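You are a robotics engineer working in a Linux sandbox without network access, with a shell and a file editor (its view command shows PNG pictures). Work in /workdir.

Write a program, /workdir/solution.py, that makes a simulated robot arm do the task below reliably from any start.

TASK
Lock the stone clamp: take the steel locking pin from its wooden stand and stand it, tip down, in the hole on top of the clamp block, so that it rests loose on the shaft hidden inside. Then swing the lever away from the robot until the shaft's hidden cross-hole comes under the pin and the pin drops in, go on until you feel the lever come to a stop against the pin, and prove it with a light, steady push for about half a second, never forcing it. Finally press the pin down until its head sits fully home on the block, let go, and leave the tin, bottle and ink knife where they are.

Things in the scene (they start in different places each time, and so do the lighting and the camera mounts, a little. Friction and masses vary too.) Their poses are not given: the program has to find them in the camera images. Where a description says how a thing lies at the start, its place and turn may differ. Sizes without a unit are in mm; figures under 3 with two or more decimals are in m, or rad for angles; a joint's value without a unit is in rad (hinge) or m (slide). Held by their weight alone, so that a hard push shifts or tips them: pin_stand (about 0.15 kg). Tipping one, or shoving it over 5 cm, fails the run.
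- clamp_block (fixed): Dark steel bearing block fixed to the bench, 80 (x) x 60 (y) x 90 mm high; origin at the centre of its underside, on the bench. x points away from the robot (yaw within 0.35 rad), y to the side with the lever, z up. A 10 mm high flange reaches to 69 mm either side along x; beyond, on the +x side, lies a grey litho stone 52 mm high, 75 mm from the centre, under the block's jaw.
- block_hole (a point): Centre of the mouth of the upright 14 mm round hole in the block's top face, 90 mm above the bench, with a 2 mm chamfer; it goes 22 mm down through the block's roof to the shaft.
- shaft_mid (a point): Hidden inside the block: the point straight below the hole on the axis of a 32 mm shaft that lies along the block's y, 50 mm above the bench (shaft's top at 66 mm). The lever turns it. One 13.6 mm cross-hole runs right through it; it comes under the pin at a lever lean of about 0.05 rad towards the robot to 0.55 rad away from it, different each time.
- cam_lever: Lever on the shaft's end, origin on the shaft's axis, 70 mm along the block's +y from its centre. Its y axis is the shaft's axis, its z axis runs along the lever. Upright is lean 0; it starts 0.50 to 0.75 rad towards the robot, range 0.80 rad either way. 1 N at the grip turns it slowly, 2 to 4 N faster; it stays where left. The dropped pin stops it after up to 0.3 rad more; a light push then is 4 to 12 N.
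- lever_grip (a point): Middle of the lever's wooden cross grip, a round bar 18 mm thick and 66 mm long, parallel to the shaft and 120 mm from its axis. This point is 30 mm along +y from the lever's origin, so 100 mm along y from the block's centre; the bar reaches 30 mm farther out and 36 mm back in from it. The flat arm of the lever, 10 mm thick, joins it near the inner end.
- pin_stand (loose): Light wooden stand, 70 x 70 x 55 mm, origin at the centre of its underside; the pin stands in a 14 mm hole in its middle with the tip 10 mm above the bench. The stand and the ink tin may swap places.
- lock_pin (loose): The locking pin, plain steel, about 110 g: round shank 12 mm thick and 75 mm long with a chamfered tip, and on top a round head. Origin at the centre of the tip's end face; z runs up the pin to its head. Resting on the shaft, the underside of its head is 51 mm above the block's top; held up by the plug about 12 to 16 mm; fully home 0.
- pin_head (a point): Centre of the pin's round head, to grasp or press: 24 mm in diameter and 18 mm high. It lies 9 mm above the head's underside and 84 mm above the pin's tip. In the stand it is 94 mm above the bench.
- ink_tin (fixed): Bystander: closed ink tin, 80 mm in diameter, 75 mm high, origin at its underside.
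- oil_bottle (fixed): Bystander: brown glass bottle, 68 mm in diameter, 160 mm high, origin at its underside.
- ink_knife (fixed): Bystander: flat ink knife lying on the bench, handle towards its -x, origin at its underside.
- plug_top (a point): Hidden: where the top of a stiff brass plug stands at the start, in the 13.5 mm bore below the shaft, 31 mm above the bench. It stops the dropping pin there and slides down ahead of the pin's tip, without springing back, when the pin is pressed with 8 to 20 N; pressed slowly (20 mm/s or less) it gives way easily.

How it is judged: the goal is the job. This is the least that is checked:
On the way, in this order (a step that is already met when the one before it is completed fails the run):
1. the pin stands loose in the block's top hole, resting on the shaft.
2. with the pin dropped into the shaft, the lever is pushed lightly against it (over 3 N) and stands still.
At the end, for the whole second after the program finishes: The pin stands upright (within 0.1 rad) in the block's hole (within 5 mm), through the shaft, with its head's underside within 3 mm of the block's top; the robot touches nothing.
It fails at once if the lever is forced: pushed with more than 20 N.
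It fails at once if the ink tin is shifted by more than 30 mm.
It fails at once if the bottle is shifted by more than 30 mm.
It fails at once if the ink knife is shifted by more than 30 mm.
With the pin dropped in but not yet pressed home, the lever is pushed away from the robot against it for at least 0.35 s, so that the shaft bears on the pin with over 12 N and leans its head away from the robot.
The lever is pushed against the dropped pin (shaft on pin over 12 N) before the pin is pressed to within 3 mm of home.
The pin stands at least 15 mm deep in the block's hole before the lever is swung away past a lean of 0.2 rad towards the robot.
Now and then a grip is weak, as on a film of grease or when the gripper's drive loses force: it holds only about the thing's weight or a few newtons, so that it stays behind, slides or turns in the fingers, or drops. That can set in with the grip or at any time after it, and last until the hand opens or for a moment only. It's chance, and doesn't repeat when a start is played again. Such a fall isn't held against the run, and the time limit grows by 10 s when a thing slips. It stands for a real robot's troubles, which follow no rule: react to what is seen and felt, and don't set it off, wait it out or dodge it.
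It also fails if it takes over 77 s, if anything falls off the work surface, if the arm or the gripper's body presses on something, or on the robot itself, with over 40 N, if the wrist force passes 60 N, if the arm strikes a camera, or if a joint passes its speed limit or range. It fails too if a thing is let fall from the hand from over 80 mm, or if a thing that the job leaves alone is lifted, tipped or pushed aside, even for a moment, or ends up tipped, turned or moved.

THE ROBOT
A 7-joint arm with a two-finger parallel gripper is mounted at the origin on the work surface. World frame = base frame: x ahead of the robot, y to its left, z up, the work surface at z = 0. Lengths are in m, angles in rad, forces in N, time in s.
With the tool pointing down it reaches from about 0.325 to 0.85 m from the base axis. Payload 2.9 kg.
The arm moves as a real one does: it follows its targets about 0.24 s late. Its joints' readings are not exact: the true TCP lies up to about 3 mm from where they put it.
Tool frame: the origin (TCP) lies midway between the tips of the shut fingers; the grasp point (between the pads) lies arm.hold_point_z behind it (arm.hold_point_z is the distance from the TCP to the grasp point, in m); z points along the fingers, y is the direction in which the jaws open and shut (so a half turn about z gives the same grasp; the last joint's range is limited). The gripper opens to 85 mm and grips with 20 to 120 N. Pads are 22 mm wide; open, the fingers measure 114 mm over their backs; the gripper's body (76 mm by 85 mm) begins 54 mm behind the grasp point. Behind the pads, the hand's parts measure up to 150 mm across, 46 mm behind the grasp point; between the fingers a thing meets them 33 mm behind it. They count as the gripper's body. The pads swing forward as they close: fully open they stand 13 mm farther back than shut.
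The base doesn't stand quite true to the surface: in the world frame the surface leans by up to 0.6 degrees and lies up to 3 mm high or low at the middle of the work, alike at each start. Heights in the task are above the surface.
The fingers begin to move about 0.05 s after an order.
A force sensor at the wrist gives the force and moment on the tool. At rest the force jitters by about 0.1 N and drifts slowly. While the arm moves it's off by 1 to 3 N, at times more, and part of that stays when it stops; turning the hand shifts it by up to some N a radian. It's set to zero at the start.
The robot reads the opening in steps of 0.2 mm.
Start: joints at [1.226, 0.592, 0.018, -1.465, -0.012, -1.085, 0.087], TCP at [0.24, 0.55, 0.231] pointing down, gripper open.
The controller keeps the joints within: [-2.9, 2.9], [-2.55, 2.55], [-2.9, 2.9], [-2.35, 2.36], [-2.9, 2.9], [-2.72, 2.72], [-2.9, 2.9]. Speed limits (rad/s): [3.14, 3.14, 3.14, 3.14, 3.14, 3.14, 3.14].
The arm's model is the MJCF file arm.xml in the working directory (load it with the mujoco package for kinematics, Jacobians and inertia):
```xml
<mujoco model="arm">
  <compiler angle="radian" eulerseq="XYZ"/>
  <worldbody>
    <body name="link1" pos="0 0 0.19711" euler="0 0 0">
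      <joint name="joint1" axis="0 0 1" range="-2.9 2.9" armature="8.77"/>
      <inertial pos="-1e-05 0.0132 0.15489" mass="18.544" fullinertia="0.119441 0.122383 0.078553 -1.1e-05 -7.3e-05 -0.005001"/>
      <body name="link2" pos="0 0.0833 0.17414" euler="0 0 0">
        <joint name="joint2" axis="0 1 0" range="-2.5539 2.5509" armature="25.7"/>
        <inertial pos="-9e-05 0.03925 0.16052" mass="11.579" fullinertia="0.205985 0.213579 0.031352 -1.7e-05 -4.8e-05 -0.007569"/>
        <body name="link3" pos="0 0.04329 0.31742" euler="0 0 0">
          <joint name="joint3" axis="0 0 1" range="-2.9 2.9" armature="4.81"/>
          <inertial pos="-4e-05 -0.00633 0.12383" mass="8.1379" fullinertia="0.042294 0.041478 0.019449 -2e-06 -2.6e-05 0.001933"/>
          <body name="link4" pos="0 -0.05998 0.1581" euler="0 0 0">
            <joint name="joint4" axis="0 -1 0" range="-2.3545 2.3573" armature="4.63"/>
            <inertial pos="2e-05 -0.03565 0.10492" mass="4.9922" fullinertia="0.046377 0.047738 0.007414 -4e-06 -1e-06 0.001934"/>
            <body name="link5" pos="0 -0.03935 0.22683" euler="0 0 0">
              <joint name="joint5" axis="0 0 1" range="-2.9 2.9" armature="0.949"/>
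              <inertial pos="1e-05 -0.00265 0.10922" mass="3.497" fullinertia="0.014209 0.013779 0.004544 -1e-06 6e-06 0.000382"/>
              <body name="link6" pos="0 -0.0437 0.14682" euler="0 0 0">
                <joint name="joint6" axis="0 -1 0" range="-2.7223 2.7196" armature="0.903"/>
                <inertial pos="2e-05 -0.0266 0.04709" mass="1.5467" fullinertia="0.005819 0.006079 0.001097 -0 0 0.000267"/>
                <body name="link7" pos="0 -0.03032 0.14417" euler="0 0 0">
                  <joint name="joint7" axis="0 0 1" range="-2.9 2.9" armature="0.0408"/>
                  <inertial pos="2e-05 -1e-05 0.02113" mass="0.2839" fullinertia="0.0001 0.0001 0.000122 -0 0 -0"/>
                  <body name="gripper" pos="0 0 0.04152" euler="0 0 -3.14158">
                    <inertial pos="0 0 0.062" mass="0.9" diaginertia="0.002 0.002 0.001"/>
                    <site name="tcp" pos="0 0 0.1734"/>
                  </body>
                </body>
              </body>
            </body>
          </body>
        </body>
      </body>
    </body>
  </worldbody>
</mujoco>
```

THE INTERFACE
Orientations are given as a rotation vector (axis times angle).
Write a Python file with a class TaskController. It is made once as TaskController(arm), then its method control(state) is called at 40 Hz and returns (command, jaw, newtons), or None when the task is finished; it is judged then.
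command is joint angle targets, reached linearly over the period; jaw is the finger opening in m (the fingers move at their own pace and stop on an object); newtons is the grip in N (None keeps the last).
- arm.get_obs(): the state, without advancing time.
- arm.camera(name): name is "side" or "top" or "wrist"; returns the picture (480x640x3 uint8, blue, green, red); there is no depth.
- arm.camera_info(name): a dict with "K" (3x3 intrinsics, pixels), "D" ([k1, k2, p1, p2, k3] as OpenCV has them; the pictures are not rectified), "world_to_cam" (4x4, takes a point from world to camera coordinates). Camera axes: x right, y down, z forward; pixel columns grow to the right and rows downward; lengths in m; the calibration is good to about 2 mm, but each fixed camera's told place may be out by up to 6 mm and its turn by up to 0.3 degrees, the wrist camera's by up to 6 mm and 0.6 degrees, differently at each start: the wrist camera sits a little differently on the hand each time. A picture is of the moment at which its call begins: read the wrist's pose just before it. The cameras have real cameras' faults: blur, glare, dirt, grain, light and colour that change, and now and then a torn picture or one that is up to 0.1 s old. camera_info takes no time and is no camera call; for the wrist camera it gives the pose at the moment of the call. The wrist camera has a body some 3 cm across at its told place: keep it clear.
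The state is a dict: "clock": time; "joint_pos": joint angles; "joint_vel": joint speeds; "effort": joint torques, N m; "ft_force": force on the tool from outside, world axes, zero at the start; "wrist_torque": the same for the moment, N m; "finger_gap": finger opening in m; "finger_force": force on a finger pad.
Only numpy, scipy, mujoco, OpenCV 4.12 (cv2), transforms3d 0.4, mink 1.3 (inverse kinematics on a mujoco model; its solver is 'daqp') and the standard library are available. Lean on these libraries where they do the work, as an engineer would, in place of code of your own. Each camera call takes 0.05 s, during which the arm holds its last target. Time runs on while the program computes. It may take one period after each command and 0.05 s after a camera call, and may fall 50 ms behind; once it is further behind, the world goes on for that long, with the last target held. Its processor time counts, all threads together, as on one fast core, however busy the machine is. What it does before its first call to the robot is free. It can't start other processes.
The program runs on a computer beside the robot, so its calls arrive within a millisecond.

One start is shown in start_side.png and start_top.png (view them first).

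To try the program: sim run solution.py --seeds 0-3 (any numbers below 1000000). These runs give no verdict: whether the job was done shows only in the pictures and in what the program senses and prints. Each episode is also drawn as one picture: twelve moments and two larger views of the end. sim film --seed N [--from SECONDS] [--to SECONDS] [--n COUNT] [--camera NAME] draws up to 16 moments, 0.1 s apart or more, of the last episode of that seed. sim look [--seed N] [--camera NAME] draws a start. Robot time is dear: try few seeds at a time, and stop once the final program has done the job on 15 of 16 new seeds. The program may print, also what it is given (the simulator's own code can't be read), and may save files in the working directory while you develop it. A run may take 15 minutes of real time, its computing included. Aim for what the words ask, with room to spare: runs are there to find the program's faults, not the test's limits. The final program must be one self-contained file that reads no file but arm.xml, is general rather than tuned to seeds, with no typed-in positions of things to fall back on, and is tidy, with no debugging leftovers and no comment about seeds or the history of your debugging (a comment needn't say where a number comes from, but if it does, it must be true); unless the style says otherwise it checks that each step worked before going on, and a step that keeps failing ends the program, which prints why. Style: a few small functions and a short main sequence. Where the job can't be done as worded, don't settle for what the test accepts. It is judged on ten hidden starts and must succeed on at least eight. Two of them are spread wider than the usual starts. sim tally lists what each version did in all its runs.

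View /workdir/start_side.png

View /workdir/start_top.png

```bash
cd /workdir; ls -la; sim --help; sim run --help; sim look --help; nproc
```

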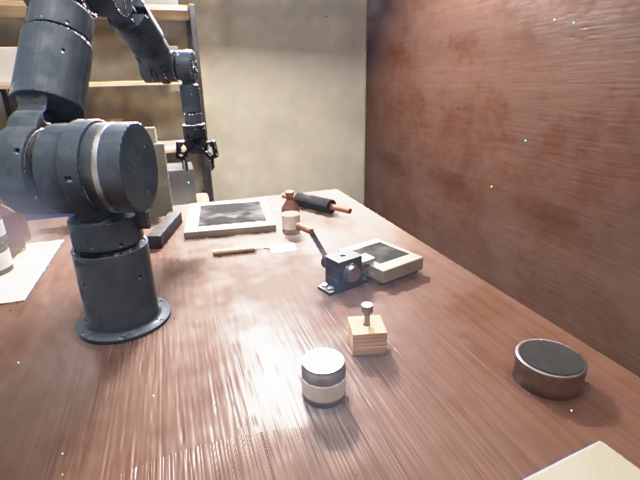

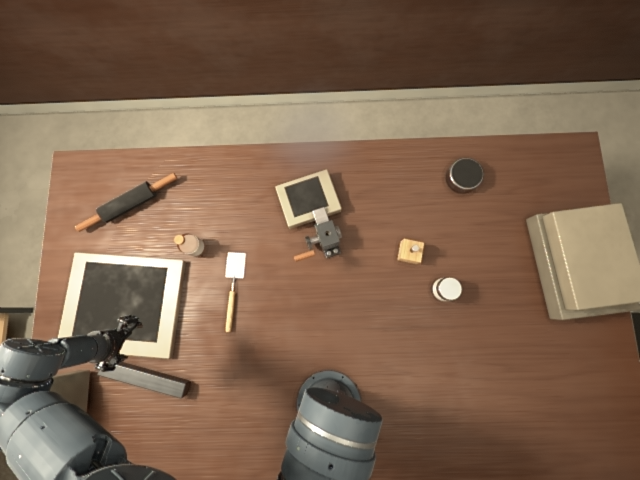

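```text
total 688
drwxr-xr-x  3 agent agent   4096 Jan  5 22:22 .
drwxr-xr-x 23 root  root    4096 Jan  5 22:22 ..
-rw-r--r--  1 agent agent   2439 Jan  1  1970 arm.xml
drwxr-xr-x  2 agent agent   4096 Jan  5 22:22 pics
-rw-r--r--  1 agent agent 380500 Jan  1  1970 start_side.png
-rw-r--r--  1 agent agent 304953 Jan  1  1970 start_top.png
usage: sim [-h] {run,look,film,tally} ...

positional arguments:
  {run,look,film,tally}

options:
  -h, --help            show this help message and exit
usage: sim run [-h] [--seeds SEEDS] [--film] program

positional arguments:
  program

options:
  -h, --help     show this help message and exit
  --seeds SEEDS
  --film
usage: sim look [-h] [--seed SEED] [--camera CAMERA]

options:
  -h, --help       show this help message and exit
  --seed SEED
  --camera CAMERA
4
```

```bash
cd /workdir; for s in 1 2 3 4 5 6; do sim look --seed $s --camera top; done; sim look --seed 1 --camera wrist; sim look --seed 1; ls pics
```

```text
picture: /workdir/pics/look_1.png
picture: /workdir/pics/look_2.png
picture: /workdir/pics/look_3.png
picture: /workdir/pics/look_4.png
picture: /workdir/pics/look_5.png
picture: /workdir/pics/look_6.png
picture: /workdir/pics/look_7.png
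picture: /workdir/pics/look_8.png
look_1.png
look_2.png
look_3.png
look_4.png
look_5.png
look_6.png
look_7.png
look_8.png
```

```bash
cd /workdir; python -c "
import cv2,numpy as np
I=[cv2.imread(f'pics/look_{i}.png') for i in range(1,9)]
print([i.shape for i in I])
cv2.imwrite('m.png',np.vstack([np.hstack(I[0:3]),np.hstack(I[3:6])]))"
```

View /workdir/m.png

View /workdir/pics/look_7.png

```text
[(480, 640, 3), (480, 640, 3), (480, 640, 3), (480, 640, 3), (480, 640, 3), (480, 640, 3), (480, 640, 3), (480, 640, 3)]
```

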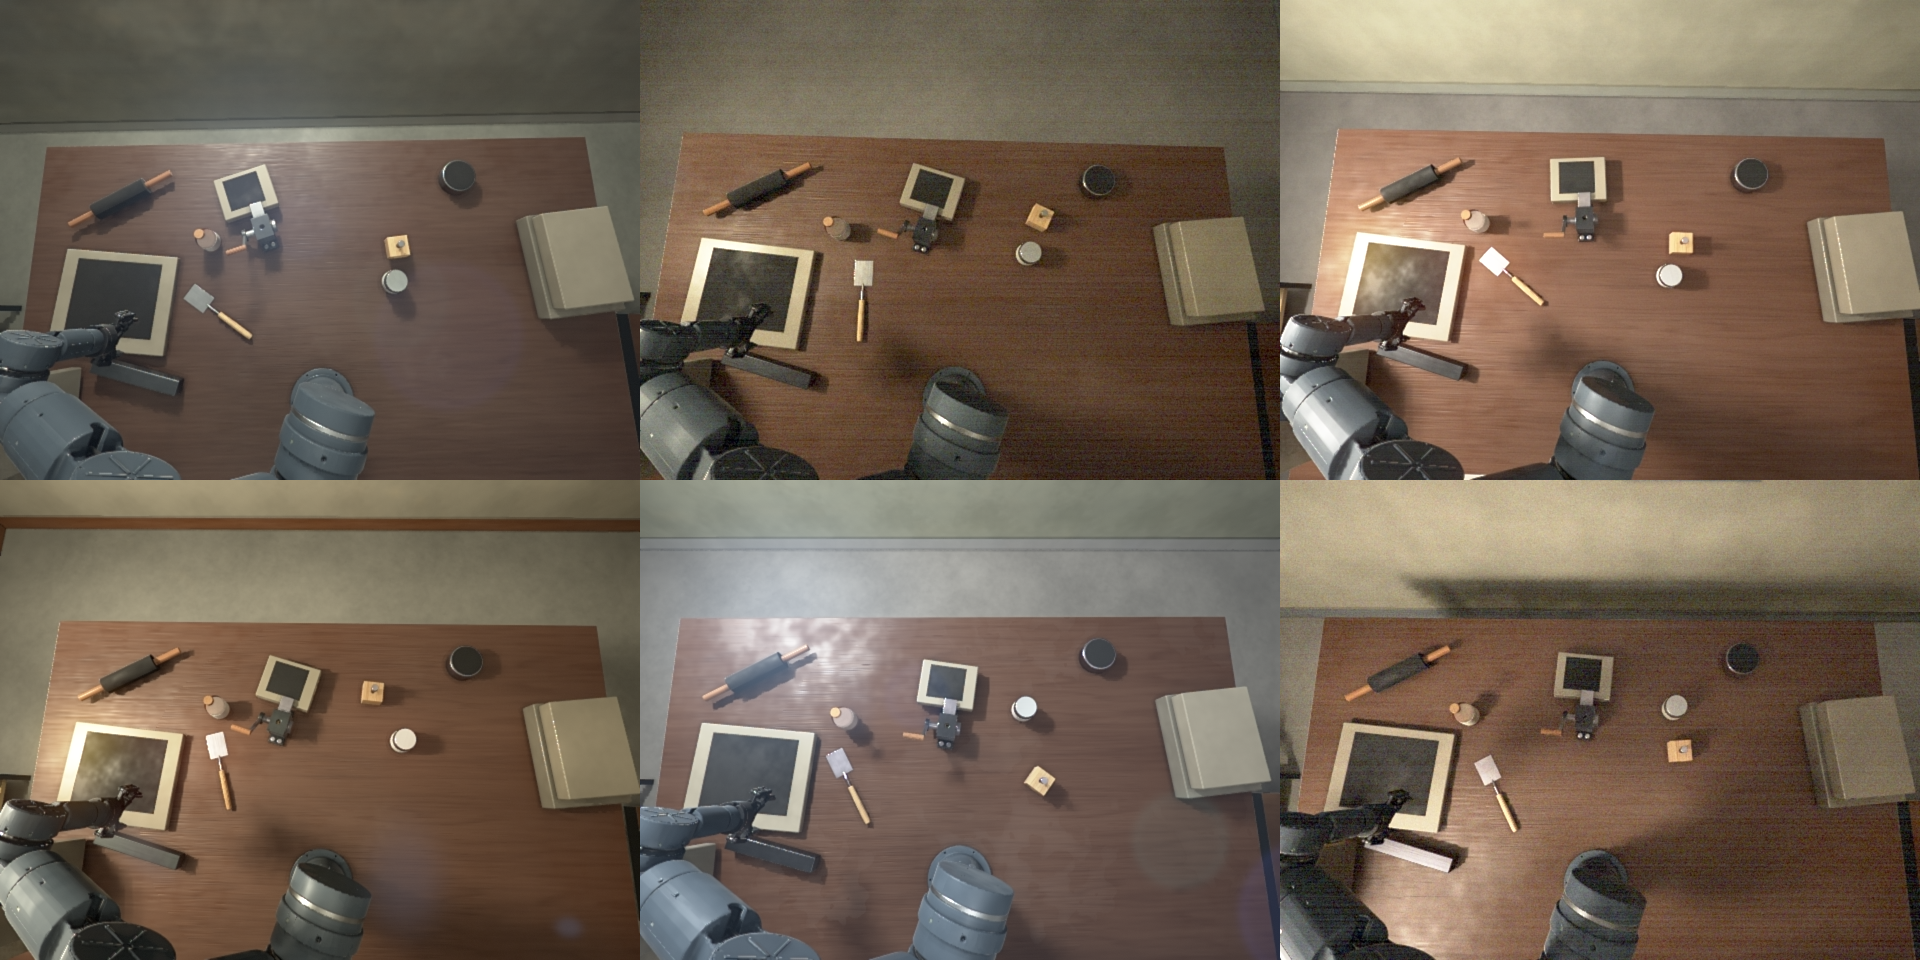

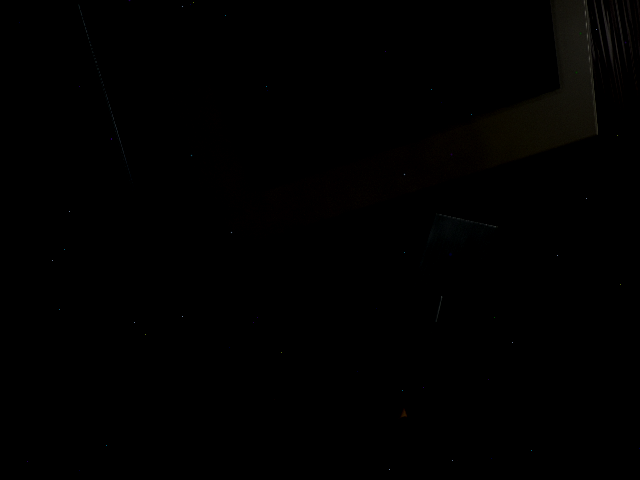

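```bash
cd /workdir; mkdir -p d; cat > probe.py <<'E'
import numpy as np, mujoco, cv2, pickle, time, os
np.set_printoptions(precision=4,suppress=True)
class TaskController:
    def __init__(s,arm):
        s.arm=arm; s.n=0
        m=mujoco.MjModel.from_xml_path('arm.xml'); d=mujoco.MjData(m)
        o=arm.get_obs(); print(o, arm.hold_point_z, [a for a in dir(arm) if a[0]!='_'])
        s.q=d.qpos[:]=o['joint_pos']; mujoco.mj_forward(m,d)
        T=np.eye(4); T[:3,:3]=d.site_xmat[0].reshape(3,3); T[:3,3]=d.site_xpos[0]; print(T)
        for c in ['top','side','wrist']:
            i=arm.camera_info(c); print(c,np.array(i['K']),i['D'],'\n',np.linalg.inv(i['world_to_cam']))
        print(np.linalg.inv(T)@np.linalg.inv(i['world_to_cam']))
        s.ims=[]
    def control(s,st):
        s.n+=1
        if s.n%5==1: s.ims.append(s.arm.camera('wrist'))
        if len(s.ims)==3:
            cv2.imwrite(f'd/p{len(os.listdir("d"))}_{os.getpid()}.png',np.hstack(s.ims)); return None
        return s.q,0.085,40
E
sim run probe.py --seeds 0-2; ls d;  python -c "
import cv2,numpy as np,glob
cv2.imwrite('m.png',np.vstack([cv2.imread(f) for f in sorted(glob.glob('d/p*'))]))"
```

View /workdir/m.png

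```text
seed 0: ran (1.7 s)
  peaks (forces smoothed over 0.04 s; joint_speed as a share of its limit): {'wrist_N': 0.15, 'joint_speed': 0.0}
  printed:
    {'clock': 0.0, 'joint_pos': array([ 1.2256,  0.592 ,  0.02  , -1.4713, -0.0105, -1.0849,  0.0872]), 'joint_vel': array([-0.0064, -0.0017, -0.0052, -0.0003,  0.0004,  0.0028,  0.0003]), 'effort': array([  -0.0086, -127.1065,   -7.1922,   22.5015,   -1.783 ,   -0.042 ,
              0.0054]), 'ft_force': array([0., 0., 0.]), 'wrist_torque': array([-0.0025, -0.0016, -0.0037]), 'finger_force': 0.0, 'finger_gap': 0.085462} 0.0187 ['Unreachable', 'camera', 'camera_info', 'get_obs', 'hold_point_z']
    [[ 0.3994  0.9168 -0.0038  0.2379]
     [ 0.9167 -0.3995 -0.0055  0.5472]
     [-0.0066 -0.0013 -1.      0.2289]
     [ 0.      0.      0.      1.    ]]
    top [[349.2133   0.     317.3733]
     [  0.     349.2133 245.18  ]
     [  0.       0.       1.    ]] [0. 0. 0. 0. 0.] 
     [[-0.0073 -0.9844  0.176   0.314 ]
     [-1.      0.008   0.0031 -0.0055]
     [-0.0045 -0.176  -0.9844  1.2388]
     [ 0.      0.      0.      1.    ]]
    side [[433.78   0.   318.95]
     [  0.   433.28 238.38]
     [  0.     0.     1.  ]] [-0.0547  0.0615  0.0004  0.0008 -0.0205] 
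     [[ 0.9432 -0.1052  0.3152  0.1577]
     [-0.3322 -0.326   0.8851 -1.0131]
     [ 0.0097 -0.9395 -0.3424  0.5056]
     [ 0.      0.      0.      1.    ]]
    wrist [[392.58   0.   317.41]
     [  0.   391.55 242.84]
     [  0.     0.     1.  ]] [-0.0511  0.0548 -0.      0.0004 -0.0177] 
     [[ 0.9169 -0.3776 -0.1291  0.2784]
     [-0.399  -0.869  -0.2926  0.6187]
     [-0.0017  0.3198 -0.9475  0.3703]
     [ 0.      0.      0.      1.    ]]
    [[ 0.0005 -0.9496 -0.3135  0.0807]
     [ 1.      0.0006 -0.0002  0.0084]
     [ 0.0004 -0.3135  0.9496 -0.142 ]
     [ 0.      0.      0.      1.    ]]
seed 1: ran (1.7 s)
  peaks (forces smoothed over 0.04 s; joint_speed as a share of its limit): {'wrist_N': 0.15, 'joint_speed': 0.0}
  printed:
    {'clock': 0.0, 'joint_pos': array([ 1.2256,  0.592 ,  0.02  , -1.4713, -0.0105, -1.0849,  0.0872]), 'joint_vel': array([-0.0062, -0.0012, -0.0022,  0.0011,  0.0006,  0.0016,  0.0008]), 'effort': array([  -0.0078, -127.1008,   -7.1895,   22.5083,   -1.7779,   -0.0398,
              0.0053]), 'ft_force': array([0., 0., 0.]), 'wrist_torque': array([ 0.0037, -0.0084,  0.0025]), 'finger_force': 0.0, 'finger_gap': 0.085462} 0.0187 ['Unreachable', 'camera', 'camera_info', 'get_obs', 'hold_point_z']
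    [[ 0.3994  0.9168 -0.0038  0.2379]
     [ 0.9167 -0.3995 -0.0055  0.5472]
     [-0.0066 -0.0013 -1.      0.2289]
     [ 0.      0.      0.      1.    ]]
    top [[349.2133   0.     317.3733]
     [  0.     349.2133 245.18  ]
     [  0.       0.       1.    ]] [0. 0. 0. 0. 0.] 
     [[-0.0198 -0.9827  0.1844  0.2965]
     [-0.9997  0.0215  0.0068  0.005 ]
     [-0.0107 -0.1842 -0.9828  1.2598]
     [ 0.      0.      0.      1.    ]]
    side [[433.78   0.   318.95]
     [  0.   433.28 238.38]
     [  0.     0.     1.  ]] [-0.0547  0.0615  0.0004  0.0008 -0.0205] 
     [[ 0.939  -0.144   0.3123  0.1573]
     [-0.343  -0.3266  0.8807 -0.9988]
     [-0.0248 -0.9341 -0.3561  0.5201]
     [ 0.      0.      0.      1.    ]]
    wrist [[392.58   0.   317.41]
     [  0.   391.55 242.84]
     [  0.     0.     1.  ]] [-0.0511  0.0548 -0.      0.0004 -0.0177] 
     [[ 0.9169 -0.3776 -0.1291  0.2784]
     [-0.399  -0.869  -0.2926  0.6187]
     [-0.0017  0.3198 -0.9475  0.3703]
     [ 0.      0.      0.      1.    ]]
    [[ 0.0005 -0.9496 -0.3135  0.0807]
     [ 1.      0.0006 -0.0002  0.0084]
     [ 0.0004 -0.3135  0.9496 -0.142 ]
     [ 0.      0.      0.      1.    ]]
seed 2: ran (1.7 s)
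  peaks (forces smoothed over 0.04 s; joint_speed as a share of its limit): {'wrist_N': 0.15, 'joint_speed': 0.0}
  printed:
    {'clock': 0.0, 'joint_pos': array([ 1.2256,  0.592 ,  0.02  , -1.4713, -0.0105, -1.0849,  0.0872]), 'joint_vel': array([-0.0039, -0.0005, -0.0029, -0.0014,  0.0004,  0.0008,  0.0003]), 'effort': array([  -0.0087, -127.106 ,   -7.1981,   22.5014,   -1.7814,   -0.0416,
             -0.0008]), 'ft_force': array([0., 0., 0.]), 'wrist_torque': array([ 0.0009,  0.0048, -0.0026]), 'finger_force': 0.0, 'finger_gap': 0.085462} 0.0187 ['Unreachable', 'camera', 'camera_info', 'get_obs', 'hold_point_z']
    [[ 0.3994  0.9168 -0.0038  0.2379]
     [ 0.9167 -0.3994 -0.0055  0.5472]
     [-0.0066 -0.0013 -1.      0.2289]
     [ 0.      0.      0.      1.    ]]
    top [[349.2133   0.     317.3733]
     [  0.     349.2133 245.18  ]
     [  0.       0.       1.    ]] [0. 0. 0. 0. 0.] 
     [[ 0.0143 -0.9836  0.1798  0.3079]
     [-0.9997 -0.0179 -0.0185  0.0219]
     [ 0.0214 -0.1795 -0.9835  1.2653]
     [ 0.      0.      0.      1.    ]]
    side [[433.78   0.   318.95]
     [  0.   433.28 238.38]
     [  0.     0.     1.  ]] [-0.0547  0.0615  0.0004  0.0008 -0.0205] 
     [[ 0.9378 -0.1185  0.3263  0.1535]
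     [-0.3469 -0.3551  0.8681 -0.995 ]
     [ 0.013  -0.9273 -0.3741  0.5419]
     [ 0.      0.      0.      1.    ]]
    wrist [[392.58   0.   317.41]
     [  0.   391.55 242.84]
     [  0.     0.     1.  ]] [-0.0511  0.0548 -0.      0.0004 -0.0177] 
     [[ 0.9169 -0.3776 -0.1291  0.2784]
     [-0.399  -0.869  -0.2926  0.6187]
     [-0.0017  0.3198 -0.9475  0.3703]
     [ 0.      0.      0.      1.    ]]
    [[ 0.0005 -0.9496 -0.3135  0.0807]
     [ 1.      0.0006 -0.0002  0.0084]
     [ 0.0004 -0.3135  0.9496 -0.142 ]
     [ 0.      0.      0.      1.    ]]
seed 0 drawn, picture: /workdir/pics/film_3_0.png
seed 1 drawn, picture: /workdir/pics/film_3_1.png
seed 2 drawn, picture: /workdir/pics/film_3_2.png
3 run
p0_1376.png
p1_1375.png
p2_1374.png
```

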